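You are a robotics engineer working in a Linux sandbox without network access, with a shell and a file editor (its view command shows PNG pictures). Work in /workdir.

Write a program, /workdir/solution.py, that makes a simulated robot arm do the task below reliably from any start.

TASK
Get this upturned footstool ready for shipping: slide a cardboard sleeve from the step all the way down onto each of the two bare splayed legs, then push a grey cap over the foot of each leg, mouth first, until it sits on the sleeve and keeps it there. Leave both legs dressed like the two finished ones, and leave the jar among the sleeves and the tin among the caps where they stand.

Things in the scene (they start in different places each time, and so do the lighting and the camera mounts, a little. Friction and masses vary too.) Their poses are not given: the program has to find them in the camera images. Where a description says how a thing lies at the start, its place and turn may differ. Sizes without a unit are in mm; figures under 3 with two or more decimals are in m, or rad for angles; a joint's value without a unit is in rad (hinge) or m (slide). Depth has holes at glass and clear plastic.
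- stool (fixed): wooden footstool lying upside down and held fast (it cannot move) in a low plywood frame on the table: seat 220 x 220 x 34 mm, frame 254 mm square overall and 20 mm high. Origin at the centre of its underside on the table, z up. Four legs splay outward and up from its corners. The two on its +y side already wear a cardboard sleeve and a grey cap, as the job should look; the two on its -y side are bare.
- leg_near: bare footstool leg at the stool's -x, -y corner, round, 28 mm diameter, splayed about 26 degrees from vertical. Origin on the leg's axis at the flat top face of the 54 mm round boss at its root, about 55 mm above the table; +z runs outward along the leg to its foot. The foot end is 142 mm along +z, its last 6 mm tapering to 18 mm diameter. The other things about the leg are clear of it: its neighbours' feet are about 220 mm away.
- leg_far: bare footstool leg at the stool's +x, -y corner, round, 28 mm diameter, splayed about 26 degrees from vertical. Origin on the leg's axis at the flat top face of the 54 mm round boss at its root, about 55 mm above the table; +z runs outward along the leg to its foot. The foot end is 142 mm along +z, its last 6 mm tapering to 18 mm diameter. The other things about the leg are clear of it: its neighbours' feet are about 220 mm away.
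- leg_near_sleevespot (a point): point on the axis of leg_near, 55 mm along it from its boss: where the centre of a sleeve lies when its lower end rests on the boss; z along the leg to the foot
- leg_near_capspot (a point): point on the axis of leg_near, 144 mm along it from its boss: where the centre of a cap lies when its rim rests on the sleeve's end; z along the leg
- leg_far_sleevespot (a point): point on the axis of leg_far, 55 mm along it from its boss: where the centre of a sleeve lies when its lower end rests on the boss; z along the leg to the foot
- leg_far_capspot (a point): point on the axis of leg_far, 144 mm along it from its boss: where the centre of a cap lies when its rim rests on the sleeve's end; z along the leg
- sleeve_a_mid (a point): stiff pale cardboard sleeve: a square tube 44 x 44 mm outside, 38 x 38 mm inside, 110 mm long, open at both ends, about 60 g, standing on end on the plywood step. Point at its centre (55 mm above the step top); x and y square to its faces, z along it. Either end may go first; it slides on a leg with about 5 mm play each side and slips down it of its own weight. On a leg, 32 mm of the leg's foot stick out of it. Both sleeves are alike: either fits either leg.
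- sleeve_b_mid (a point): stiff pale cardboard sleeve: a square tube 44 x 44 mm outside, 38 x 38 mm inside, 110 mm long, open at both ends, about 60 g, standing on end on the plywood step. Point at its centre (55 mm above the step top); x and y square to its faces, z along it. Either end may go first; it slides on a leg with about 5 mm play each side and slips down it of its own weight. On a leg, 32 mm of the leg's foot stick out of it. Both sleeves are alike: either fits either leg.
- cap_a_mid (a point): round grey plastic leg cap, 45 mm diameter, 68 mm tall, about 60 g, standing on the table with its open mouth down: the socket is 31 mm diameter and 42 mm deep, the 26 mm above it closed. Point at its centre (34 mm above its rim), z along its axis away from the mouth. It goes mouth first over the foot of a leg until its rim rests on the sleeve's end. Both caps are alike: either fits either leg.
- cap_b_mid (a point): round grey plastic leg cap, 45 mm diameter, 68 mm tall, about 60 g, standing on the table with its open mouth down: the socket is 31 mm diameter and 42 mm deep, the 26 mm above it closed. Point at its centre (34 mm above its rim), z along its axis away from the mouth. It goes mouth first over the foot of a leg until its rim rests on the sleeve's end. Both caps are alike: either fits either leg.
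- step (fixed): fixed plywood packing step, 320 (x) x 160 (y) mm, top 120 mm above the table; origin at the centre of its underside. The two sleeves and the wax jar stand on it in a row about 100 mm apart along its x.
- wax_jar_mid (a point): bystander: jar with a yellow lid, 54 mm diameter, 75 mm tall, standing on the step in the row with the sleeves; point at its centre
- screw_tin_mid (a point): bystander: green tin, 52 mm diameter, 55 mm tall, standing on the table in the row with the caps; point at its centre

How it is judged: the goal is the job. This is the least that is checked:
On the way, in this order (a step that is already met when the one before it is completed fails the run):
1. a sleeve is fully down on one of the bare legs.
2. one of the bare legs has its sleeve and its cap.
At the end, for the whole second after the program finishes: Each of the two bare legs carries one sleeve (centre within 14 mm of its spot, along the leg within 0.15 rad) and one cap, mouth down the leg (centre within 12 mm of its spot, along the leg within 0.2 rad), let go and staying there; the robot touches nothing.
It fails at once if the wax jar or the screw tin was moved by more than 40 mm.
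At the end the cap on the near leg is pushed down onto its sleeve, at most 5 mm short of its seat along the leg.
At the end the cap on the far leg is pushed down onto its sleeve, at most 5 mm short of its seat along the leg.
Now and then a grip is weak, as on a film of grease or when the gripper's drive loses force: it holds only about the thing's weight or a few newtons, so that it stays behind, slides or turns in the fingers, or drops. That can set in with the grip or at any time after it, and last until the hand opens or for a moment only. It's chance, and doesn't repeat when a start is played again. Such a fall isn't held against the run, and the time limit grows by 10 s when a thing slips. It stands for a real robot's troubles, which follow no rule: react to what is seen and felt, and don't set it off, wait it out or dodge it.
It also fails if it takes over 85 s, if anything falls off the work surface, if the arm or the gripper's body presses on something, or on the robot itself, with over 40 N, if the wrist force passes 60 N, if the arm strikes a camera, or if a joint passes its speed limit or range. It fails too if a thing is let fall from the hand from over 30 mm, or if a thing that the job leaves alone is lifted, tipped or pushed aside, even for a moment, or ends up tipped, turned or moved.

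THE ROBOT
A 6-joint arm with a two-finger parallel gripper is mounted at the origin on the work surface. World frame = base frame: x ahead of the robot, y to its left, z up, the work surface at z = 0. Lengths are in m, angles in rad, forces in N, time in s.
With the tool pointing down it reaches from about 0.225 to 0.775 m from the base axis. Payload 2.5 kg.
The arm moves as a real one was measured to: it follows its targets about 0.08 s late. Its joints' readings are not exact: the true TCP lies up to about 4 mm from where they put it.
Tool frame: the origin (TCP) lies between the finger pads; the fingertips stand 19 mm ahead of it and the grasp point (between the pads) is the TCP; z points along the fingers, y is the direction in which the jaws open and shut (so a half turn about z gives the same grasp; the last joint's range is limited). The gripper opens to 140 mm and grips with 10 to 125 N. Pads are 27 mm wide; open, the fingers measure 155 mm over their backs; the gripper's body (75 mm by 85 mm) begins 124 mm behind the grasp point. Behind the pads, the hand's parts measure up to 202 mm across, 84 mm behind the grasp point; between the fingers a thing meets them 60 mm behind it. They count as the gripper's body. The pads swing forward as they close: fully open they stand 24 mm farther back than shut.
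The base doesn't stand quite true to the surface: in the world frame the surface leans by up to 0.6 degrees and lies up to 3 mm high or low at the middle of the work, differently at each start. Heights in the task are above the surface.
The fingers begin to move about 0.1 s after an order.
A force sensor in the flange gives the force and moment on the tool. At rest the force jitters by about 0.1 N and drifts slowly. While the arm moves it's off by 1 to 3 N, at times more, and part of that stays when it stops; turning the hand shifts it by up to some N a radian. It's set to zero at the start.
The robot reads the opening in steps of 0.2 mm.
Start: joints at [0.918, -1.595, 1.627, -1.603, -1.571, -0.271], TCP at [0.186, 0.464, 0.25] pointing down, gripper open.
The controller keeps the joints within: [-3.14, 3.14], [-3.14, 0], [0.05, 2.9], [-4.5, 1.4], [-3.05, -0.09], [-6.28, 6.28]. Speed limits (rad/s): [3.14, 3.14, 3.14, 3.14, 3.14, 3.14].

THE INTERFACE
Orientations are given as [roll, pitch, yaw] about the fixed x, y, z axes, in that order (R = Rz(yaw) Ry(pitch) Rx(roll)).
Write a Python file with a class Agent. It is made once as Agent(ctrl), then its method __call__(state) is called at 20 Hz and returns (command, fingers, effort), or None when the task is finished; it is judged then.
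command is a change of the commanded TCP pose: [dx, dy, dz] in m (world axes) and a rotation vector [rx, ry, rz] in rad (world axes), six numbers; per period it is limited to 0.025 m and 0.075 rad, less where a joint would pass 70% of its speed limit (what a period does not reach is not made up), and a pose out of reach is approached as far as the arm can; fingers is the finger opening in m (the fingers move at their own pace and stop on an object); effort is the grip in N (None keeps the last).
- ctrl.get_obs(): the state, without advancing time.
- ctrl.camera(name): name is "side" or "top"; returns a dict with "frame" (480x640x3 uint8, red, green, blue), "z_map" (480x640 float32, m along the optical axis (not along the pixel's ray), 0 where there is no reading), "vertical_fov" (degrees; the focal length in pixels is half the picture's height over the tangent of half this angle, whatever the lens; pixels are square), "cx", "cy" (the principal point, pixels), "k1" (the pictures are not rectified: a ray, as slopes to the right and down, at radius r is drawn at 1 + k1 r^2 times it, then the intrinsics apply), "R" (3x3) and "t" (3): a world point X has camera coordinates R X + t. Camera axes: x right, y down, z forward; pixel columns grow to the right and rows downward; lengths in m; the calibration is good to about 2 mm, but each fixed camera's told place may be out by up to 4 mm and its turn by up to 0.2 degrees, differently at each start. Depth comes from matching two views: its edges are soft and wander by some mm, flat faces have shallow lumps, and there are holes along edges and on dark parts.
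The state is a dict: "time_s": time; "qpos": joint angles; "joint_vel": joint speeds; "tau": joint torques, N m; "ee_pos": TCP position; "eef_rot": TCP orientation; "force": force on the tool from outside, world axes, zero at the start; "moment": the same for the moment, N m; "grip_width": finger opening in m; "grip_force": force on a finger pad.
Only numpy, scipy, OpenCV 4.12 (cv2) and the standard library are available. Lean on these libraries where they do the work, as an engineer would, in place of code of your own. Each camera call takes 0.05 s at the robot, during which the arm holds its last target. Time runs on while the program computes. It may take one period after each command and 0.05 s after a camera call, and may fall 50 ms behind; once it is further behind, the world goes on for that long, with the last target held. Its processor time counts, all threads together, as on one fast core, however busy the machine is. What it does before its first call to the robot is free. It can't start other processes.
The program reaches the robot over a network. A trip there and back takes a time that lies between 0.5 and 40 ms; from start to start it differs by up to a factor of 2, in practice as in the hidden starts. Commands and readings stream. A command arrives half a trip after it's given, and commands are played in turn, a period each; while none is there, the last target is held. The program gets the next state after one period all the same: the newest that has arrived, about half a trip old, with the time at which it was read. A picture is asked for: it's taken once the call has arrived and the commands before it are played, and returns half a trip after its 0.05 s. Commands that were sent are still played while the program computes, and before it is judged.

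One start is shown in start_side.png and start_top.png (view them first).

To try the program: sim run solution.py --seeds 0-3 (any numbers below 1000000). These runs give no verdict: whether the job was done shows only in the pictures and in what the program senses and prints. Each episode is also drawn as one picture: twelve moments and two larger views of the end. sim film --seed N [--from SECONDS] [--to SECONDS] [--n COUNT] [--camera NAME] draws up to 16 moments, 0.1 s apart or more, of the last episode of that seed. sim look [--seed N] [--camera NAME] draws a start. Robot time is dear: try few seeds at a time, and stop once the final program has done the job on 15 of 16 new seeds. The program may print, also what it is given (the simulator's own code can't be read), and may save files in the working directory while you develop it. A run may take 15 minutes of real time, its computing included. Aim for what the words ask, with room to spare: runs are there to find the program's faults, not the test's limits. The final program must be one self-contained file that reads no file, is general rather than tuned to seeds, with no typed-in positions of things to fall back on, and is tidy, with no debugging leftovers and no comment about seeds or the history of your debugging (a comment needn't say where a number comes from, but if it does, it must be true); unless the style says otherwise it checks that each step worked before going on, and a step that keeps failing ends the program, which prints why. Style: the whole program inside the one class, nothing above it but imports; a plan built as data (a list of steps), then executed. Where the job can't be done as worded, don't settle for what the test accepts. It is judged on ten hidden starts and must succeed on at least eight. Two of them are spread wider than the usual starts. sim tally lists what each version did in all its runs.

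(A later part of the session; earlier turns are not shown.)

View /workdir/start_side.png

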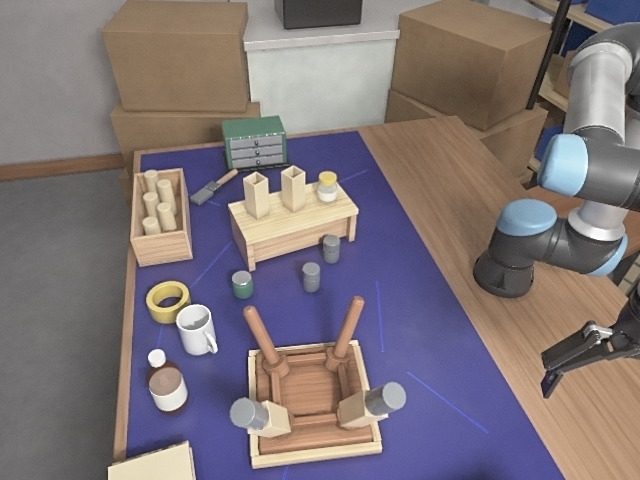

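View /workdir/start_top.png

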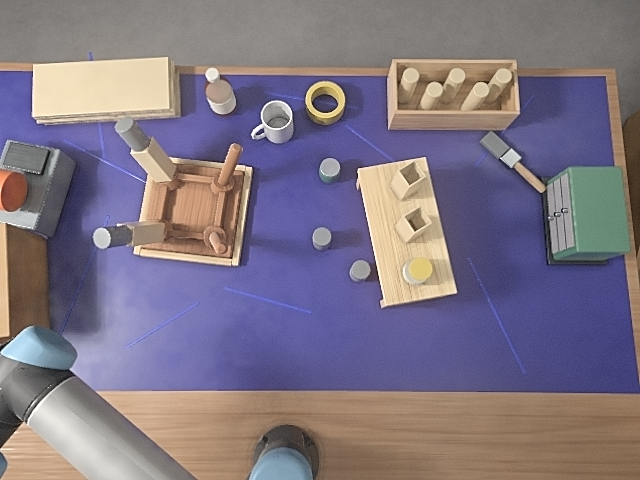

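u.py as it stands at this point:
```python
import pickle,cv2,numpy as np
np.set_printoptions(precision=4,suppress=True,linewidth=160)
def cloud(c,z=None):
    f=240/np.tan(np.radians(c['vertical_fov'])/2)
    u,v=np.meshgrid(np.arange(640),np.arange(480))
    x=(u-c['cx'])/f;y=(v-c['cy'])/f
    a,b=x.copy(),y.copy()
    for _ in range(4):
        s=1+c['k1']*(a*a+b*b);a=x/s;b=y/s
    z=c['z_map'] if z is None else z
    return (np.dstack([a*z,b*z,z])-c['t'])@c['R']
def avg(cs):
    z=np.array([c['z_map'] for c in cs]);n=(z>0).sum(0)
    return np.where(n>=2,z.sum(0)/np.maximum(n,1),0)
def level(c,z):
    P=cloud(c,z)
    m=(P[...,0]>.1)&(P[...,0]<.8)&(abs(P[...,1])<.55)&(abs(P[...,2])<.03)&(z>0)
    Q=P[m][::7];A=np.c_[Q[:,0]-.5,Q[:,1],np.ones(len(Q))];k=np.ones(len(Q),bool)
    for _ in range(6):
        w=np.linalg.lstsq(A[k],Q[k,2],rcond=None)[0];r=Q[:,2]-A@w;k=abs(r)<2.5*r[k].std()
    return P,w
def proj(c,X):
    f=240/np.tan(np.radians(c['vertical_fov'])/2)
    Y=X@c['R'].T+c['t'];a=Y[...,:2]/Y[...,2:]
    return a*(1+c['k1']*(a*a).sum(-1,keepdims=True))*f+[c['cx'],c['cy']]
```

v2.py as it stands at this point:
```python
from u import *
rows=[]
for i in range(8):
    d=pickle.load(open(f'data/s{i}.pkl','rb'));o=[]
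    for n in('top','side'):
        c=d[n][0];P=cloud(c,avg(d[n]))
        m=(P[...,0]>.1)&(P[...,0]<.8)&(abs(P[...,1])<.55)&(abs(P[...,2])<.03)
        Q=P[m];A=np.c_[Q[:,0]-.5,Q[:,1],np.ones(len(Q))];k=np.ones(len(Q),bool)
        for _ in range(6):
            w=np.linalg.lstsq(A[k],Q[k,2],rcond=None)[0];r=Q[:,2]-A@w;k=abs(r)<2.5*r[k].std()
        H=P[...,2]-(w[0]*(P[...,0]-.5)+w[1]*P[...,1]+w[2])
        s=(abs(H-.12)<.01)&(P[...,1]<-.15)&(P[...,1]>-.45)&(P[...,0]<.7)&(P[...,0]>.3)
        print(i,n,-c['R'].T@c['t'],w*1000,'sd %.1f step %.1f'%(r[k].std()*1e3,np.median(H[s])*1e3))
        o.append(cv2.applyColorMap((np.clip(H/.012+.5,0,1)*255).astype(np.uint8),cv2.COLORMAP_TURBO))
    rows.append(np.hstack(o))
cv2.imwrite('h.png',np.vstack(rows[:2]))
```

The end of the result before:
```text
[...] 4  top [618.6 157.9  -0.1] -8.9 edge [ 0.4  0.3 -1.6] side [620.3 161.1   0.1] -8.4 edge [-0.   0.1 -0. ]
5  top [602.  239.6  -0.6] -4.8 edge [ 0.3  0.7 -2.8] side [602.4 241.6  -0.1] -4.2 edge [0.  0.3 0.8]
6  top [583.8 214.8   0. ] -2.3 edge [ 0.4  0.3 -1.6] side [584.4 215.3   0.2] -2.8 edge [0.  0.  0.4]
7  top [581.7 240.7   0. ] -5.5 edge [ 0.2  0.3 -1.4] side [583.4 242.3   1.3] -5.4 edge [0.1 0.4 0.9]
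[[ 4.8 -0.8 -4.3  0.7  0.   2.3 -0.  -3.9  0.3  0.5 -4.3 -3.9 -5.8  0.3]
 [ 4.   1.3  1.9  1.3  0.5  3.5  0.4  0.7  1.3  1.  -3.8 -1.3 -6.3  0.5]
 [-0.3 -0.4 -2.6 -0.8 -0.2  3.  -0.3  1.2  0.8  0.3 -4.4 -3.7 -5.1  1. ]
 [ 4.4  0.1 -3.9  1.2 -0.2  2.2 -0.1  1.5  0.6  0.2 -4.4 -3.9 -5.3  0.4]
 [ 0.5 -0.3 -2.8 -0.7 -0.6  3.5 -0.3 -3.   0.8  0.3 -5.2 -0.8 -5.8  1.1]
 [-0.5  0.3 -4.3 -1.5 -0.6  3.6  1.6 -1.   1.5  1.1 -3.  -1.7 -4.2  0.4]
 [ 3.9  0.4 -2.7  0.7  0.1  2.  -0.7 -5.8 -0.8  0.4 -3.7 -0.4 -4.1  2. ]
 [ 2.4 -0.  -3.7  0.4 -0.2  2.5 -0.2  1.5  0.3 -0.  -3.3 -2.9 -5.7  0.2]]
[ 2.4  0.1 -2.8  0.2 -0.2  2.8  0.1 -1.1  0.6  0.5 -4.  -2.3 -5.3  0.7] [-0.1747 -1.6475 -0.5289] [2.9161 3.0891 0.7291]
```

```bash
cd /workdir; cat > solution.py <<'E'
from itertools import permutations
from types import SimpleNamespace as Record

import cv2
import numpy as np
from scipy import ndimage
from scipy.spatial.transform import Rotation


class Agent:
    PERIOD = 0.05
    UP = np.array([0.0, 0.0, 1.0])
    SPLAY = np.radians(26.2)
    BOSS_XY, BOSS_Z = 0.0688, 0.055
    FOOT = 0.142
    STEP_TOP = 0.120
    CLEAR_HEIGHT = 0.245
    HOVER = 0.035
    OPENING = 0.072
    GRIP = 50.0
    FIXED = 1e-5

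    def __init__(self, ctrl):
        self.ctrl = ctrl
        self.parts = {
            "sleeve": Record(name="sleeve", model=self.tube(0.022, 0, 0.110, 0.0005), length=0.110, width=0.044,
                             seat=0.0, grip_at=0.094, stands_on=self.STEP_TOP, spins=4),
            "cap": Record(name="cap", model=self.rod(0.0225, 0, 0.068, 0.002, lid=True), length=0.068, width=0.045,
                          seat=0.110, grip_at=0.050, stands_on=0.0, spins=24),
        }
        self.stool_model = self.build_stool()
        self.plan = [("survey", None, None)]
        self.plan += [(action, part, leg) for part in ("sleeve", "cap") for leg in ("near", "far")
                      for action in ("pick", "present", "thread", "release")]
        self.table = np.eye(4)
        self.mounts = {}
        self.fingers = self.OPENING
        self.state = self.target = None
        self.script = self.execute()

    def __call__(self, state):
        self.state = state
        return next(self.script, None)

    def execute(self):
        self.target = self.hand()
        for action, part, leg in self.plan:
            try:
                yield from getattr(self, action)(self.parts.get(part), leg and self.legs[leg])
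            except RuntimeError as error:
                print(f"{action} {part} {leg}: {error}")
                return

    # ---------------------------------------------------------------- steps

    def survey(self, *_):
        shots = {name: [self.ctrl.camera(name) for _ in range(2)] for name in ("top", "side")}
        self.level_cameras(shots)
        self.target = self.hand()
        yield from self.wait(0.05)
        views = [self.make_view(name, frames) for name, frames in shots.items()]
        stool = self.find_stool(views)
        self.legs = {name: Record(name=name, frame=stool @ self.leg_frame(sx, -1), offset=np.zeros(3), sighted=False)
                     for name, sx in (("near", -1), ("far", 1))}
        views = [self.make_view(name, frames) for name, frames in shots.items()]
        self.obstacles = self.cloud(views)
        for part in self.parts.values():
            part.stock = self.find_standing(views, part)[:2]
            if len(part.stock) < 2:
                raise RuntimeError(f"found {len(part.stock)} of the two {part.name}s")

    def pick(self, part, leg):
        part.stock.sort(key=lambda T: np.hypot(*T[:2, 3]))
        lying = part.stock.pop(0)
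        self.obstacles = self.obstacles[self.distance_to(part, lying, self.obstacles) > 0.012]
        grasp, self.spin = self.choose_grasp(part, lying, leg)
        at = lying @ grasp
        above = self.raised(at, self.CLEAR_HEIGHT + 0.035)
        self.fingers = self.OPENING
        yield from self.move([(self.raised(self.target, above[2, 3]), 0.4), (above, 0.45),
                              (self.pose(0.045 * self.UP) @ at, 0.35), (at, 0.12)])
        yield from self.wait(0.1)
        yield from self.set_fingers(0.0)
        if abs(self.state["grip_width"] - part.width) > 0.005:
            raise RuntimeError("the fingers did not close on it")
        self.hold = np.linalg.inv(grasp)

    def present(self, part, leg):
        hover = self.on_leg(leg, self.FOOT + self.HOVER)
        rise = self.CLEAR_HEIGHT - (self.target @ self.hold)[2, 3]
        yield from self.move([(self.pose(0.03 * self.UP) @ self.target, 0.15),
                              (self.pose(rise * self.UP) @ self.target, 0.35),
                              (self.pose(0.025 * self.UP) @ hover, 0.4), (hover, 0.15)])
        yield from self.wait(0.2)
        views = self.look(("side", "side", "top"))
        expected = self.hand() @ self.hold
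        seen = self.refine(views, part.model, expected, [0.006, 0.006, 0.006, 0.005, 0.02, 0.005], rounds=8)
        self.hold = np.linalg.inv(self.hand()) @ seen

    def thread(self, part, leg):
        yield from self.move([(self.on_leg(leg, self.FOOT + 0.008), 0.1)])
        yield from self.wait(0.2)
        axes = leg.frame[:3, :3]
        zero = self.state["force"].copy()
        loaded = 0
        while loaded < 6:
            force = (self.state["force"] - zero) @ axes
            height = (np.linalg.inv(leg.frame) @ self.target @ self.hold)[2, 3]
            if height < part.seat - 0.012:
                break
            fast = part.seat + 0.012 < height < self.FOOT - 0.015
            limit = 8 if part.name == "sleeve" else 20
            advance = (0.003 if fast else 0.00075) * np.clip(1 - force[2] / limit, -0.5, 1)
            side = np.sign(force[:2]) * np.maximum(abs(force[:2]) - 1.5, 0) * 0.00004
            loaded = loaded + 1 if force[2] > 0.7 * limit else 0
            yield self.command(self.pose(axes @ np.r_[np.clip(side, -0.0005, 0.0005), -advance]) @ self.target)

    def release(self, part, leg):
        yield from self.set_fingers(self.OPENING)
        yield from self.move([(self.pose(0.075 * leg.frame[:3, 2]) @ self.target, 0.2)])

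    # ---------------------------------------------------------------- grasp planning

    def on_leg(self, leg, height):
        """Hand pose that puts the held part's mouth on the leg's axis, `height` from the boss."""
        return leg.frame @ self.pose((0, 0, height), self.spin * self.UP) @ np.linalg.inv(self.hold)

    def choose_grasp(self, part, lying, leg):
        flip = self.pose(rotvec=(np.pi, 0, 0))
        options = []
        for pitch in np.radians([0, 15, -15, 28, -28, 40, -40]):
            tilt = self.pose((0, 0, part.grip_at), (0, pitch, 0)) @ flip
            places = []
            for spin in np.radians([90, -90]):
                hover = leg.frame @ self.pose((0, 0, self.FOOT + self.HOVER), spin * self.UP) @ tilt
                places.append((self.strain(self.pose(0.025 * self.UP) @ hover), spin, hover))
            for turn in np.linspace(0, 2 * np.pi, part.spins, endpoint=False):
                grasp = self.pose(rotvec=turn * self.UP) @ tilt
                at = lying @ grasp
                cost = abs(pitch) + self.strain(at) + self.strain(self.raised(at, self.CLEAR_HEIGHT + part.grip_at))
                cost += 0.3 * self.angle(self.target, at)
                for strain, spin, hover in places:
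                    if self.angle(at, hover) < 2.6:
                        options.append((cost + strain + 0.3 * self.angle(at, hover), grasp, spin))
        options = sorted((o for o in options if np.isfinite(o[0])), key=lambda o: o[0])
        near = self.obstacles[np.linalg.norm(self.obstacles[:, :2] - lying[:2, 3], axis=1) < 0.3]
        best = (np.inf, None, None)
        for cost, grasp, spin in options:
            if cost >= best[0]:
                break
            gap = self.clearance(lying @ grasp, near)
            cost += 150 * max(0.018 - gap, 0)
            if gap > 0.002 and cost < best[0]:
                best = (cost, grasp, spin)
        if best[1] is None:
            raise RuntimeError("no grasp is within reach and clear of the things around")
        return best[1:]

    def clearance(self, hand, points):
        """Least gap between the open hand, coming straight down to `hand`, and the points."""
        half = self.OPENING / 2
        boxes = np.array([[0, half + 0.005, -0.006, 0.0135, 0.005, 0.025],
                          [0, half + 0.011, -0.043, 0.0135, 0.011, 0.012],
                          [0, 0, -0.090, 0.020, half + 0.042, 0.035],
                          [0, 0, -0.175, 0.040, 0.045, 0.051],
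                          [0, 0, -0.300, 0.060, 0.060, 0.075]], np.float32)
        local = np.vstack([(points - hand[:3, 3] - rise * self.UP) @ hand[:3, :3] for rise in (0, 0.04, 0.08, 0.12)])
        local = local[abs(local[:, 0]) < 0.08].astype(np.float32)
        local[:, 1] = abs(local[:, 1])
        outside = np.maximum(abs(local[:, None] - boxes[:, :3]) - boxes[:, 3:], 0)
        return np.sqrt((outside ** 2).sum(2).min(initial=1.0))

    def strain(self, hand):
        """Cost of holding a pose: grows as the elbow straightens, infinite out of reach."""
        q = self.joints(hand)
        if not (0.35 < q[2] < 2.6 and -2.7 < q[4] < -0.45 and -4.2 < q[3] < 1.1):
            return np.inf
        return 3 * max(0.9 - q[2], 0) ** 2

    @staticmethod
    def joints(hand):
        """Elbow-up inverse kinematics of the arm, from the UR5e's link lengths."""
        upper, fore, shoulder, offset, wrist, tool = 0.425, 0.3922, 0.1625, 0.1333, 0.0997, 0.3246
        x, z = hand[:3, 0], hand[:3, 2]
        centre = hand[:3, 3] - tool * z
        pan = np.arctan2(centre[1], centre[0]) - np.arcsin(min(offset / np.hypot(*centre[:2]), 1))
        plane = np.array([[np.cos(pan), np.sin(pan), 0], [-np.sin(pan), np.cos(pan), 0], [0, 0, 1]])
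        x, z, centre = plane @ x, plane @ z, plane @ centre
        link = np.array([-z[2], 0, z[0]]) / np.hypot(z[0], z[2])
        out, _, up = centre - wrist * link - (0, 0, shoulder)
        elbow = np.arccos(np.clip((out ** 2 + up ** 2 - upper ** 2 - fore ** 2) / (2 * upper * fore), -1, 1))
        lift = -np.arctan2(up, out) - np.arctan2(fore * np.sin(elbow), upper + fore * np.cos(elbow))
        bend = np.arctan2(-link[2], link[0]) - np.pi / 2 - lift - elbow
        return np.array([pan, lift, elbow, bend, -np.arccos(z[1]), np.arctan2(x @ np.cross(z, link), x @ link)])

    # ---------------------------------------------------------------- motion

    def hand(self):
        measured = self.pose(self.state["ee_pos"], Rotation.from_euler("xyz", self.state["eef_rot"]).as_rotvec())
        return np.linalg.inv(self.table) @ measured

    def command(self, target):
        shift, turn = target[:3, 3] - self.target[:3, 3], self.turn(self.target, target)
        self.target = target
        return np.r_[self.table[:3, :3] @ shift, self.table[:3, :3] @ turn], self.fingers, self.GRIP

    def wait(self, seconds):
        for _ in range(round(seconds / self.PERIOD)):
            yield self.command(self.target)

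    def set_fingers(self, opening):
        self.fingers = opening
        widths = []
        while len(widths) < 6 or (np.ptp(widths[-3:]) > 0.0005 and len(widths) < 40):
            yield self.command(self.target)
            widths.append(self.state["grip_width"])

    def move(self, waypoints):
        """Follow (pose, speed) waypoints with rounded corners, within the joints' and the command's limits."""
        start = self.target

        def as_pose(knot):
            T = self.pose(rotvec=knot[3:]) @ start
            T[:3, 3] = knot[:3]
            return T

        knots, times, q = [np.r_[start[:3, 3], 0, 0, 0]], [0.0], self.joints(start)
        for pose, speed in waypoints:
            for knot in np.linspace(knots[-1], np.r_[pose[:3, 3], self.turn(start, pose)], 7)[1:]:
                change, before, q = knot - knots[-1], q, self.joints(as_pose(knot))
                swing = abs((q - before + np.pi) % (2 * np.pi) - np.pi).max()
                times.append(times[-1] + max(np.linalg.norm(change[:3]) / speed, np.linalg.norm(change[3:]) / 1.35,
                                             swing / 1.6, 1e-6))
                knots.append(knot)
        window = np.hanning(9)[1:-1]
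        ticks = np.arange(1 - len(window), times[-1] / self.PERIOD + len(window)) * self.PERIOD
        path = [np.convolve(np.interp(ticks, times, column), window / window.sum(), "valid") for column in np.transpose(knots)]
        for knot in np.transpose(path)[1:]:
            yield self.command(as_pose(knot))

    # ---------------------------------------------------------------- finding things

    def find_stool(self, views):
        spread = [0.03, 0.03, 0.004, self.FIXED, self.FIXED, 0.2]
        height = 0.145
        out = self.BOSS_XY + (height - self.BOSS_Z) * np.tan(self.SPLAY) / np.sqrt(2)
        guesses = []
        for a, b in permutations(self.blobs(views, height - 0.015, height + 0.015, 0.08), 2):
            if abs(np.linalg.norm(b - a) - 2 * out) < 0.035:
                turned = self.pose(np.r_[(a + b) / 2, 0], np.arctan2(*(b - a)[::-1]) * self.UP)
                guesses += [turned @ self.pose((0, y, 0)) for y in (out - 0.01, out, out + 0.01)]
        if not guesses:
            raise RuntimeError("the stool is not in sight")
        stool = guesses[np.argmax(self.agreement(views, self.stool_model, np.array(guesses), 0.015))]
        stool = self.refine(views, self.stool_model, stool, spread)
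        places = [self.refine([view], self.stool_model, stool, spread)[:3, 3] for view in views]
        middle = np.r_[np.mean(places, 0)[:2], 0]
        for view, place in zip(views, places):
            self.mounts[view.name] = self.pose(middle - place) @ self.mounts[view.name]
            view.eye = view.eye + middle - place
        stool = self.refine(views, self.stool_model, stool, spread)
        if self.agreement(views, self.stool_model, stool[None])[0] < 0.4:
            raise RuntimeError("nothing in sight matches the stool")
        return stool

    def find_standing(self, views, part):
        """Poses of the upright parts of one kind, the best match first."""
        top = part.stands_on + part.length
        yaws = np.radians(np.arange(0, 90, 10)) if part.spins == 4 else [0.0]
        spread = [0.01, 0.01, 0.001, self.FIXED, self.FIXED, 0.3 if part.spins == 4 else self.FIXED]
        found = []
        for x, y in self.blobs(views, top - 0.022, top + 0.012, 0.085):
            guesses = np.array([self.pose((x + dx, y + dy, part.stands_on), yaw * self.UP)
                                for dx in (-0.006, 0, 0.006) for dy in (-0.006, 0, 0.006) for yaw in yaws])
            T = self.refine(views, part.model, guesses[np.argmax(self.agreement(views, part.model, guesses))], spread)
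            found.append((self.agreement(views, part.model, T[None])[0], T))
        self.scores = sorted(np.round([s for s, T in found], 2))[::-1]
        return [T for score, T in sorted(found, key=lambda f: -f[0]) if score > 0.4]

    def blobs(self, views, low, high, largest):
        """Centres of the compact patches where the scene crosses a band of heights."""
        cell = 0.004
        points = np.vstack([self.points(view) for view in views])
        points = points[(points[:, 2] > low) & (points[:, 2] < high)]
        if not len(points):
            return []
        cells = ((points[:, :2] - points[:, :2].min(0)) / cell).astype(int)
        grid = np.zeros(cells.max(0) + 1, bool)
        grid[tuple(cells.T)] = True
        labels = ndimage.label(ndimage.binary_dilation(grid), np.ones((3, 3)))[0][tuple(cells.T)]
        patches = [points[labels == k, :2] for k in np.unique(labels)]
        return [(p.min(0) + p.max(0)) / 2 for p in patches if len(p) > 30 and np.ptp(p, axis=0).max() < largest]

    def cloud(self, views):
        """What stands on the table, thinned to one point for each occupied 8 mm cell."""
        points = np.vstack([self.points(view) for view in views])
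        points = points[points[:, 2] > 0.012]
        keys = np.floor(points / 0.008).astype(int) @ (1 << 20, 1 << 10, 1)
        _, first, count = np.unique(keys, return_index=True, return_counts=True)
        return points[first[count > 1]]

    def distance_to(self, part, T, points):
        local = self.apply(np.linalg.inv(T), points)
        across = abs(local[:, :2]).max(1) if part.spins == 4 else np.hypot(*local[:, :2].T)
        return np.maximum(across - part.width / 2, abs(local[:, 2] - part.length / 2) - part.length / 2)

    # ---------------------------------------------------------------- model fitting

    def agreement(self, views, model, poses, tolerance=0.006):
        """For each pose, how well the depth maps bear the model out: 1 at best, negative if seen through."""
        turns = poses[:, :3, :3].transpose(0, 2, 1)
        points, normals = model.points[::2] @ turns + poses[:, None, :3, 3], model.normals[::2] @ turns
        votes = count = 0
        for view in views:
            rays = points - view.eye
            facing = -(rays * normals).sum(2) > 0.4 * np.linalg.norm(rays, axis=2)
            pixels, expected = self.project(view, points)
            measured = self.depth_at(view, pixels)
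            behind = (measured - expected) / tolerance
            hidden = behind < -4
            votes = votes + (facing * (np.exp(-0.5 * behind ** 2) - (behind > 3))).sum(1)
            count = count + (facing * np.where(hidden, 0.2, 1)).sum(1)
        return votes / np.maximum(count, 10)

    def refine(self, views, model, T, spread, rounds=6):
        """Fit a pose to depth and outlines; `spread` is the prior's sigma along and about the model's axes."""
        moved, stiffness = np.zeros(6), 1 / np.square(spread)
        for k in range(rounds):
            reach = max(0.006 * 0.7 ** k, 0.002)
            terms = [self.surface_terms(view, model, T, 0.004 + 3 * reach) for view in views]
            terms += [self.outline_terms(view, self.apply(T, hull), reach) for view in views for hull in model.hulls]
            points, normals, gaps, sigma = (np.concatenate(column) for column in zip(*terms))
            local, normals = (points - T[:3, 3]) @ T[:3, :3], normals @ T[:3, :3]
            J = np.c_[normals, np.cross(local, normals)]
            weight = 1 / (sigma ** 2 * (1 + (gaps / (0.5 * reach + 0.25 * sigma)) ** 2))
            step = np.linalg.solve(J.T @ (J * weight[:, None]) + np.diag(stiffness), J.T @ (weight * gaps) - stiffness * moved)
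            moved += step
            T = T @ self.pose(step[:3], step[3:])
        return T

    def surface_terms(self, view, model, T, gate):
        """Gaps between the model's faces and the depth map: points, normals, gaps, sigmas."""
        points, normals = self.apply(T, model.points), model.normals @ T[:3, :3].T
        rays = points - view.eye
        toward = (rays * normals).sum(1)
        pixels, expected = self.project(view, points)
        measured = self.depth_at(view, pixels)
        keep = (-toward > 0.45 * np.linalg.norm(rays, axis=1)) & (abs(measured - expected) < gate)
        return points[keep], normals[keep], (toward * (measured / expected - 1))[keep], np.full(keep.sum(), 0.008)

    def outline_terms(self, view, hull, reach):
        """Gaps between a convex piece's outline and the nearest colour edges: points, normals, gaps, sigmas."""
        corners = hull[cv2.convexHull(self.project(view, hull)[0].astype(np.float32), returnPoints=False)[:, 0]]
        loop = np.vstack([corners, corners[:1]])
        arc = np.r_[0, np.cumsum(np.linalg.norm(np.diff(loop, axis=0), axis=1))]
        stations = np.arange(0.002, arc[-1], 0.004)
        side = np.searchsorted(arc, stations) - 1
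        tangents = (loop[side + 1] - loop[side]) / np.diff(arc)[side, None]
        points = loop[side] + tangents * (stations - arc[side])[:, None]
        normals = np.cross(tangents, points - view.eye)
        normals /= np.linalg.norm(normals, axis=1, keepdims=True)
        normals *= np.sign(((points - hull.mean(0)) * normals).sum(1, keepdims=True))
        offsets = np.linspace(-0.008, 0.008, 17)
        pixels, expected = self.project(view, points[:, None] + offsets[:, None] * normals[:, None])
        profile = cv2.remap(view.colour, pixels.astype(np.float32), None, cv2.INTER_LINEAR).astype(np.float32)
        contrast = np.linalg.norm(profile[:, 2:] - profile[:, :-2], axis=2)
        peak = np.argmax(contrast * np.exp(-0.5 * (offsets[1:-1] / reach) ** 2), axis=1).clip(1, len(offsets) - 4)
        before, at, after = (contrast[np.arange(len(peak)), peak + k] for k in (-1, 0, 1))
        gaps = offsets[peak + 1] + 0.0005 * np.clip((after - before) / np.maximum(2 * at - before - after, 1e-3), -2, 2)
        measured = self.depth_at(view, pixels[:, [2, 14]])
        hidden = (measured > 0) & (expected[:, 8:9] - measured > (0.03, 0.005))
        keep = (at > 12) & ~hidden.any(1)
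        return points[keep], normals[keep], gaps[keep], np.full(keep.sum(), 0.002)

    # ---------------------------------------------------------------- cameras

    def level_cameras(self, shots):
        """Find the table top in each camera; from then on all poses are in the frame of the table top."""
        planes = {}
        for name, frames in shots.items():
            R, t = np.array(frames[0]["R"]), np.array(frames[0]["t"])
            self.mounts[name] = self.pose(-R.T @ t, cv2.Rodrigues(R.T)[0][:, 0])
            points = self.points(self.make_view(name, frames))[::7]
            points = points[abs(points[:, 2]) < 0.025]
            A, flat = np.c_[points[:, :2] - (0.5, 0), np.ones(len(points))], np.ones(len(points), bool)
            for _ in range(5):
                planes[name] = np.linalg.lstsq(A[flat], points[flat, 2], rcond=None)[0]
                error = points[:, 2] - A @ planes[name]
                flat = abs(error) < 2.5 * error[flat].std()

        def frame(slope_x, slope_y, height):
            return self.pose((0.5, 0, height), (slope_y, -slope_x, 0)) @ self.pose((-0.5, 0, 0))

        for name, plane in planes.items():
            self.mounts[name] = np.linalg.inv(frame(*plane)) @ self.mounts[name]
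        self.table = frame(*np.mean(list(planes.values()), 0) * (1, 1, 0.4))

    def look(self, names):
        shots = {}
        for name in names:
            shots.setdefault(name, []).append(self.ctrl.camera(name))
        return [self.make_view(name, frames) for name, frames in shots.items()]

    def make_view(self, name, frames):
        shot, depths = frames[0], np.array([frame["z_map"] for frame in frames])
        return Record(name=name, colour=np.ascontiguousarray(shot["frame"]),
                      depth=depths.sum(0) / np.maximum((depths > 0).sum(0, dtype=np.float32), 1),
                      axes=self.mounts[name][:3, :3], eye=self.mounts[name][:3, 3], k1=shot["k1"],
                      focal=240 / np.tan(np.radians(shot["vertical_fov"]) / 2), centre=np.array([shot["cx"], shot["cy"]]),
                      points=None)

    @staticmethod
    def points(view):
        """The view's points within the arm's working space, without the smeared ones along depth edges."""
        if view.points is None:
            smooth = cv2.morphologyEx(view.depth, cv2.MORPH_GRADIENT, np.ones((3, 3), np.uint8)) < 0.025
            rows, cols = np.nonzero(smooth & (view.depth > 0))
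            x, y = (cols - view.centre[0]) / view.focal, (rows - view.centre[1]) / view.focal
            bulge = view.k1 * (x * x + y * y)
            scale = 1 + bulge / (1 + bulge) ** 2
            points = (np.c_[x / scale, y / scale, np.ones(len(x))] * view.depth[rows, cols, None]) @ view.axes.T + view.eye
            radius = np.hypot(points[:, 0], points[:, 1])
            view.points = points[(points[:, 0] > 0.15) & (radius > 0.2) & (radius < 0.92) & (abs(points[:, 2] - 0.13) < 0.16)]
        return view.points

    @staticmethod
    def project(view, points):
        local = (points - view.eye) @ view.axes
        slope = local[..., :2] / local[..., 2:]
        return slope * (1 + view.k1 * (slope ** 2).sum(-1, keepdims=True)) * view.focal + view.centre, local[..., 2]

    @staticmethod
    def depth_at(view, pixels):
        pixels = np.rint(pixels).astype(int)
        return view.depth[pixels[..., 1].clip(0, 479), pixels[..., 0].clip(0, 639)]

    # ---------------------------------------------------------------- shapes and geometry

    def build_stool(self):
        grid = np.mgrid[-0.04:0.041:0.008, -0.04:0.041:0.008].reshape(2, -1).T
        seat = Record(points=np.c_[grid, np.full(len(grid), 0.034)], normals=np.tile(self.UP, (len(grid), 1)),
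                      hulls=self.tube(0.127, 0, 0.020, 0).hulls)
        bare = self.rod(0.014, 0.010, self.FOOT - 0.004, 0.0045)
        pieces = [(seat, np.eye(4))] + [(bare, self.leg_frame(sx, -1)) for sx in (-1, 1)]
        cap = self.parts["cap"]
        pieces += [(cap.model, self.leg_frame(sx, 1) @ self.pose((0, 0, cap.seat))) for sx in (-1, 1)]
        return Record(points=np.vstack([self.apply(T, piece.points) for piece, T in pieces]),
                      normals=np.vstack([piece.normals @ T[:3, :3].T for piece, T in pieces]),
                      hulls=[self.apply(T, hull) for piece, T in pieces for hull in piece.hulls])

    def leg_frame(self, sx, sy):
        """Frame of the leg at a corner of the stool: origin on its boss, z to its foot, y level."""
        boss = (sx * self.BOSS_XY, sy * self.BOSS_XY, self.BOSS_Z)
        return self.pose(boss, np.arctan2(sy, sx) * self.UP) @ self.pose(rotvec=(0, self.SPLAY, 0))

    @staticmethod
    def rod(radius, z0, z1, sink, lid=False):
        """A cylinder; `sink` is how far inside its surface the blurred depth readings lie."""
        angles = np.linspace(0, 2 * np.pi, 23, endpoint=False)
        ring = np.c_[np.cos(angles), np.sin(angles), 0 * angles]
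        points = [(radius - sink) * ring + (0, 0, z) for z in np.arange(z0 + 0.005, z1 - 0.003, 0.006)]
        normals = [ring] * len(points)
        if lid:
            points += [share * radius * ring + (0, 0, z1) for share in (0.3, 0.6)]
            normals += [0 * ring + (0, 0, 1)] * 2
        return Record(points=np.vstack(points), normals=np.vstack(normals),
                      hulls=[np.vstack([radius * ring + (0, 0, z) for z in (z0, z1)])])

    @staticmethod
    def tube(half, z0, z1, sink):
        """A square tube with open ends; `sink` as for rod()."""
        across, along = np.meshgrid(np.linspace(-0.7, 0.7, 5) * half, np.arange(z0 + 0.007, z1 - 0.005, 0.006))
        face = np.c_[np.full(across.size, half - sink), across.ravel(), along.ravel()]
        turns = Rotation.from_euler("z", [0, 90, 180, 270], degrees=True).as_matrix()
        return Record(points=np.vstack([face @ R.T for R in turns]), normals=np.repeat(turns[:, :, 0], len(face), 0),
                      hulls=[np.array([(x, y, z) for x in (-half, half) for y in (-half, half) for z in (z0, z1)])])

    @staticmethod
    def pose(position=(0, 0, 0), rotvec=(0, 0, 0)):
        T = np.eye(4)
        T[:3, :3] = cv2.Rodrigues(np.array(rotvec, float))[0]
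        T[:3, 3] = position
        return T

    @staticmethod
    def apply(T, points):
        return points @ T[:3, :3].T + T[:3, 3]

    @staticmethod
    def turn(a, b):
        return Rotation.from_matrix(b[:3, :3] @ a[:3, :3].T).as_rotvec()

    @staticmethod
    def angle(a, b):
        return np.arccos(np.clip(((a[:3, :3] * b[:3, :3]).sum() - 1) / 2, -1, 1))

    def raised(self, T, height):
        return self.pose(max(height - T[2, 3], 0) * self.UP) @ T
E
cat > off.py <<'E'
from u import *
import time,sys
from solution import *
class C:
    def __init__(s,d): s.d=d;s.k=0
    def camera(s,n): s.k+=1;return s.d[n][s.k%len(s.d[n])]
def load(i):
    d=pickle.load(open(f'data/s{i}.pkl','rb'));A=Agent(C(d));A.state=d['st'];A.target=A.hand()
    t=time.time();list(A.survey());A.t=time.time()-t;return A
if __name__=='__main__':
  for i in range(8):
    A=load(i);print(i,'%.2f'%A.t,len(A.obstacles),[np.round(l.frame[:3,3],3) for l in A.legs.values()])
    if i==0: print(A.joints(A.table@A.hand()),A.state['qpos'])
    vs=A.look(['top','top','side','side'])
    for p in A.parts.values():
        A.find_standing(vs,p);print('  ',p.name,np.array(A.scores[:5]))
        p.stock.sort(key=lambda T: np.hypot(*T[:2, 3]))
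        for T,l in zip(p.stock,A.legs.values()):
            bias=[np.median(A.surface_terms(v,p.model,T,.012)[2])*1e3 for v in vs]
            d=(A.refine(vs[1:],p.model,T,[.006,.006,.006,.005,.02,.005])-T)[:3,3]*1e3
            A.obstacles=A.obstacles[A.distance_to(p,T,A.obstacles)>.012]
            t=time.time();g,s=A.choose_grasp(p,T,l);t=time.time()-t
            A.hold=np.linalg.inv(g);A.spin=s;h=A.on_leg(l,.177)
            print('     ',np.round(T[:3,3],3),'bias',np.round(bias,1),np.round(d,1),'toolz',np.round((T@g)[:3,2],2),'gap %.0f'%(1e3*A.clearance(T@g,A.obstacles)),'turn %.1f %.1f'%(A.angle(A.target,T@g),A.angle(T@g,h)),np.round(A.joints(h),1),'%.2f'%t);A.target=h
E
OMP_NUM_THREADS=1 python3 off.py
```

```text
0 0.26 8951 [array([0.503, 0.112, 0.055]), array([0.638, 0.088, 0.055])]
[ 0.9192 -1.5938  1.6259 -1.6029 -1.5708 -0.2699] [ 0.9177 -1.5945  1.6272 -1.6035 -1.5708 -0.2713]
   sleeve [0.87 0.79 0.15 0.11]
      [ 0.436 -0.329  0.121] bias [ nan -1.3] [-0.2 -1.5  0.8] toolz [ 0. -0. -1.] gap 31 turn 0.2 1.3 [-0.6 -2.1  2.  -1.6 -1.1 -2.8] 0.01
      [ 0.538 -0.349  0.121] bias [ nan -3.2] [-0.  -2.5 -0.2] toolz [ 0.44 -0.17 -0.88] gap 61 turn 0.8 2.6 [-0.4 -0.5  0.  -0.2 -1.1  0.3] 0.01
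   cap [0.88 0.77 0.26 0.22 0.21]
      [ 0.47  -0.147 -0.   ] bias [ 1.  -1.5] [ 0.2 -1.8 -1.7] toolz [ 0. -0. -1.] gap 32 turn 0.9 1.1 [-0.5 -2.1  2.1 -1.8 -1.2  1.5] 0.03
      [ 0.666 -0.122 -0.001] bias [1.9 0.1] [ 0.6  0.  -0.2] toolz [ 0.13  0.22 -0.97] gap 42 turn 0.3 2.5 [-0.2 -0.8  0.5 -1.  -1.5 -1.9] 0.03
1 0.27 9146 [array([0.484, 0.124, 0.055]), array([0.62 , 0.146, 0.055])]
   sleeve [0.93 0.9  0.35 0.14]
      [ 0.545 -0.311  0.12 ] bias [ nan -0.9] [ 0.2 -0.8  0.2] toolz [ 0.  0. -1.] gap 29 turn 0.4 2.5 [-0.7 -2.   1.9 -1.4 -1.1  1.5] 0.01
      [ 0.644 -0.286  0.12 ] bias [nan 0.8] [0.4 0.8 0.4] toolz [ 0.46  0.07 -0.88] gap 65 turn 0.8 2.4 [-0.  -0.5  0.  -0.4 -1.7 -1. ] 0.01
   cap [0.88 0.86 0.49 0.19 0.17]
      [ 0.488 -0.049 -0.   ] bias [1.6 0.5] [ 0.3  0.  -0.2] toolz [ 0. -0. -1.] gap 55 turn 1.0 2.5 [-0.6 -2.   2.  -1.6 -1.1  1.3] 0.02
      [ 0.663 -0.057 -0.   ] bias [1.2 1. ] [-0.4  1.2  0.6] toolz [ 0.23  0.41 -0.88] gap 37 turn 0.2 2.2 [ 0.  -0.9  0.6 -1.1 -1.7 -2. ] 0.02
2 0.25 8989 [array([0.5  , 0.09 , 0.055]), array([0.636, 0.07 , 0.055])]
   sleeve [0.81 0.78 0.05 0.03]
      [ 0.567 -0.282  0.12 ] bias [ nan -0.7] [ 0.6 -1.7  0.1] toolz [-0. -0. -1.] gap 25 turn 0.1 1.2 [-0.7 -2.1  2.  -1.5 -1.1 -2.9] 0.01
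      [ 0.661 -0.284  0.121] bias [ nan -2.9] [-0.4 -3.1  0.6] toolz [ 0.47  0.04 -0.88] gap 66 turn 1.1 2.6 [-0.2 -0.5  0.  -0.4 -1.7 -0.9] 0.01
   cap [0.93 0.92 0.43 0.28 0.23]
      [ 0.446 -0.086 -0.   ] bias [-0.5 -0.5] [-0.8 -0.7 -0.8] toolz [-0. -0. -1.] gap 38 turn 1.0 2.2 [-0.6 -2.1  2.1 -1.7 -1.1  1.9] 0.02
      [ 0.532 -0.146  0.001] bias [0.8 0. ] [ 0.1 -0.8 -0. ] toolz [ 0.    0.26 -0.97] gap 20 turn 1.0 2.5 [-0.3 -1.   0.8 -1.2 -1.5 -2.5] 0.03
3 0.25 9280 [array([0.447, 0.174, 0.055]), array([0.585, 0.178, 0.055])]
   sleeve [0.92 0.86 0.42 0.35]
      [ 0.44  -0.376  0.121] bias [ nan -0.9] [-0.5 -1.2  0.3] toolz [ 0. -0. -1.] gap 25 turn 0.2 1.0 [-0.6 -2.2  2.  -1.5 -1.1 -3. ] 0.01
      [ 0.536 -0.369  0.121] bias [ nan -0.4] [ 0.7 -0.1  0.2] toolz [ 0.25  0.08 -0.97] gap 51 turn 1.1 2.7 [-0.1 -0.6  0.  -0.5 -1.5 -1. ] 0.01
   cap [0.91 0.88 0.54 0.24 0.07]
      [ 0.463 -0.057  0.   ] bias [ 0.7 -0.5] [-0.3 -0.  -0.8] toolz [-0. -0. -1.] gap 29 turn 0.9 2.4 [-0.5 -2.2  2.1 -1.6 -1.1  1.8] 0.02
      [ 0.564 -0.033 -0.001] bias [ 0.1 -0.5] [-0.3 -0.5 -1.2] toolz [ 0.18  0.18 -0.97] gap 36 turn 0.2 2.4 [-0.1 -0.8  0.5 -0.9 -1.5 -1.7] 0.02
4 0.27 9058 [array([0.541, 0.101, 0.055]), array([0.677, 0.081, 0.055])]
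   sleeve [0.94 0.79 0.22 0.18]
      [ 0.456 -0.298  0.12 ] bias [nan -0.] [0.7 0.2 0.8] toolz [ 0.  0. -1.] gap 26 turn 0.2 2.4 [-0.6 -2.   2.  -1.7 -1.1  2. ] 0.01
      [ 0.555 -0.288  0.119] bias [nan  1.] [0.5 0.6 1.5] toolz [ 0.47 -0.04 -0.88] gap 58 turn 0.7 2.4 [-0.2 -0.5  0.  -0.4 -1.6 -0.9] 0.01
   cap [0.89 0.88 0.46 0.1  0.1 ]
      [ 0.436 -0.105 -0.001] bias [-0.4 -0.2] [ 0.5 -0.6 -0.4] toolz [ 0.  0. -1.] gap 27 turn 1.0 2.2 [-0.5 -2.   2.  -1.8 -1.2  2. ] 0.02
      [ 0.539 -0.103 -0.001] bias [ 1.2 -0.1] [ 1.  -0.2 -0.5] toolz [ 0.41  0.23 -0.88] gap 24 turn 0.1 2.5 [-0.1 -0.5  0.  -0.6 -1.7 -1.3] 0.02
5 0.28 9251 [array([0.528, 0.176, 0.055]), array([0.665, 0.166, 0.055])]
   sleeve [ 0.96  0.9   0.32 -0.02]
      [ 0.543 -0.32   0.12 ] bias [ nan -0.5] [ 0.4 -0.1 -0. ] toolz [-0. -0. -1.] gap 30 turn 0.1 1.1 [-0.4 -2.   2.  -1.7 -1.2 -2.6] 0.01
      [ 0.643 -0.304  0.12 ] bias [nan 0.2] [0.4 0.7 0.9] toolz [ 0.45  0.14 -0.88] gap 66 turn 1.2 2.7 [-0.1 -0.5  0.  -0.4 -1.6 -0.9] 0.01
   cap [0.91 0.91 0.41 0.28 0.17]
      [ 0.483 -0.147  0.   ] bias [0.9 0.1] [ 0.3 -0.4  0.5] toolz [ 0. -0. -1.] gap 28 turn 0.8 2.3 [-0.3 -2.   2.1 -1.9 -1.2  2.4] 0.02
      [ 0.626 -0.072 -0.001] bias [ 0.4 -1. ] [ 0.1 -1.3 -1. ] toolz [ 0.41  0.23 -0.88] gap 37 turn 0.1 2.5 [-0.  -0.5  0.  -0.6 -1.7 -1.3] 0.03
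6 0.27 9251 [array([0.512, 0.149, 0.055]), array([0.649, 0.143, 0.055])]
   sleeve [0.78 0.54 0.35 0.29]
      [ 0.512 -0.367  0.122] bias [ nan -3.3] [-0.8 -3.1 -1.9] toolz [ 0. -0. -1.] gap 26 turn 0.7 2.0 [-0.5 -2.1  2.  -1.6 -1.1  1.9] 0.01
      [ 0.61  -0.339  0.121] bias [nan -3.] [-1.2 -3.5 -0.1] toolz [ 0.45  0.12 -0.88] gap 66 turn 0.5 2.7 [-0.1 -0.5  0.  -0.4 -1.6 -0.9] 0.01
   cap [0.9  0.85 0.43 0.21 0.09]
      [ 0.398 -0.142  0.   ] bias [ 0.9 -1.9] [-0.7 -2.1 -2.2] toolz [ 0. -0. -1.] gap 69 turn 1.2 2.3 [-0.5 -2.   2.1 -1.8 -1.1  1.7] 0.02
      [ 0.545 -0.089 -0.   ] bias [ 0.7 -0.4] [ 0.6 -0.2 -0.6] toolz [ 0.18  0.18 -0.97] gap 44 turn 0.3 2.4 [-0.1 -0.5  0.  -0.7 -1.5 -1.7] 0.03
7 0.27 9338 [array([0.507, 0.18 , 0.055]), array([0.644, 0.167, 0.055])]
   sleeve [0.9  0.87 0.33 0.  ]
      [ 0.425 -0.33   0.121] bias [nan 0.9] [ 0.7  2.2 -0.5] toolz [ 0. -0. -1.] gap 34 turn 0.1 1.1 [-0.4 -2.1  2.  -1.7 -1.2 -2.6] 0.01
      [ 0.615 -0.341  0.12 ] bias [nan 0.7] [0.3 0.3 0.3] toolz [ 0.47 -0.   -0.88] gap 61 turn 1.0 2.5 [-0.1 -0.5  0.  -0.4 -1.6 -0.9] 0.01
   cap [0.9  0.84 0.44 0.28 0.15]
      [ 0.583 -0.133 -0.001] bias [ 0.3 -0.2] [ 0.5 -0.4 -0.7] toolz [ 0. -0. -1.] gap 30 turn 1.0 2.3 [-0.4 -2.1  2.1 -1.8 -1.2  2.2] 0.02
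      [ 0.686 -0.13  -0.001] bias [-1.2  0.1] [-0.4  0.2 -1. ] toolz [ 0.18  0.18 -0.97] gap 58 turn 0.2 2.5 [-0.1 -0.6  0.  -0.7 -1.5 -1.6] 0.03
numpy/_core/fromnumeric.py:3860: RuntimeWarning: Mean of empty slice.
  return _methods._mean(a, axis=axis, dtype=dtype,
numpy/_core/_methods.py:144: RuntimeWarning: invalid value encountered in scalar divide
  ret = ret.dtype.type(ret / rcount)
```

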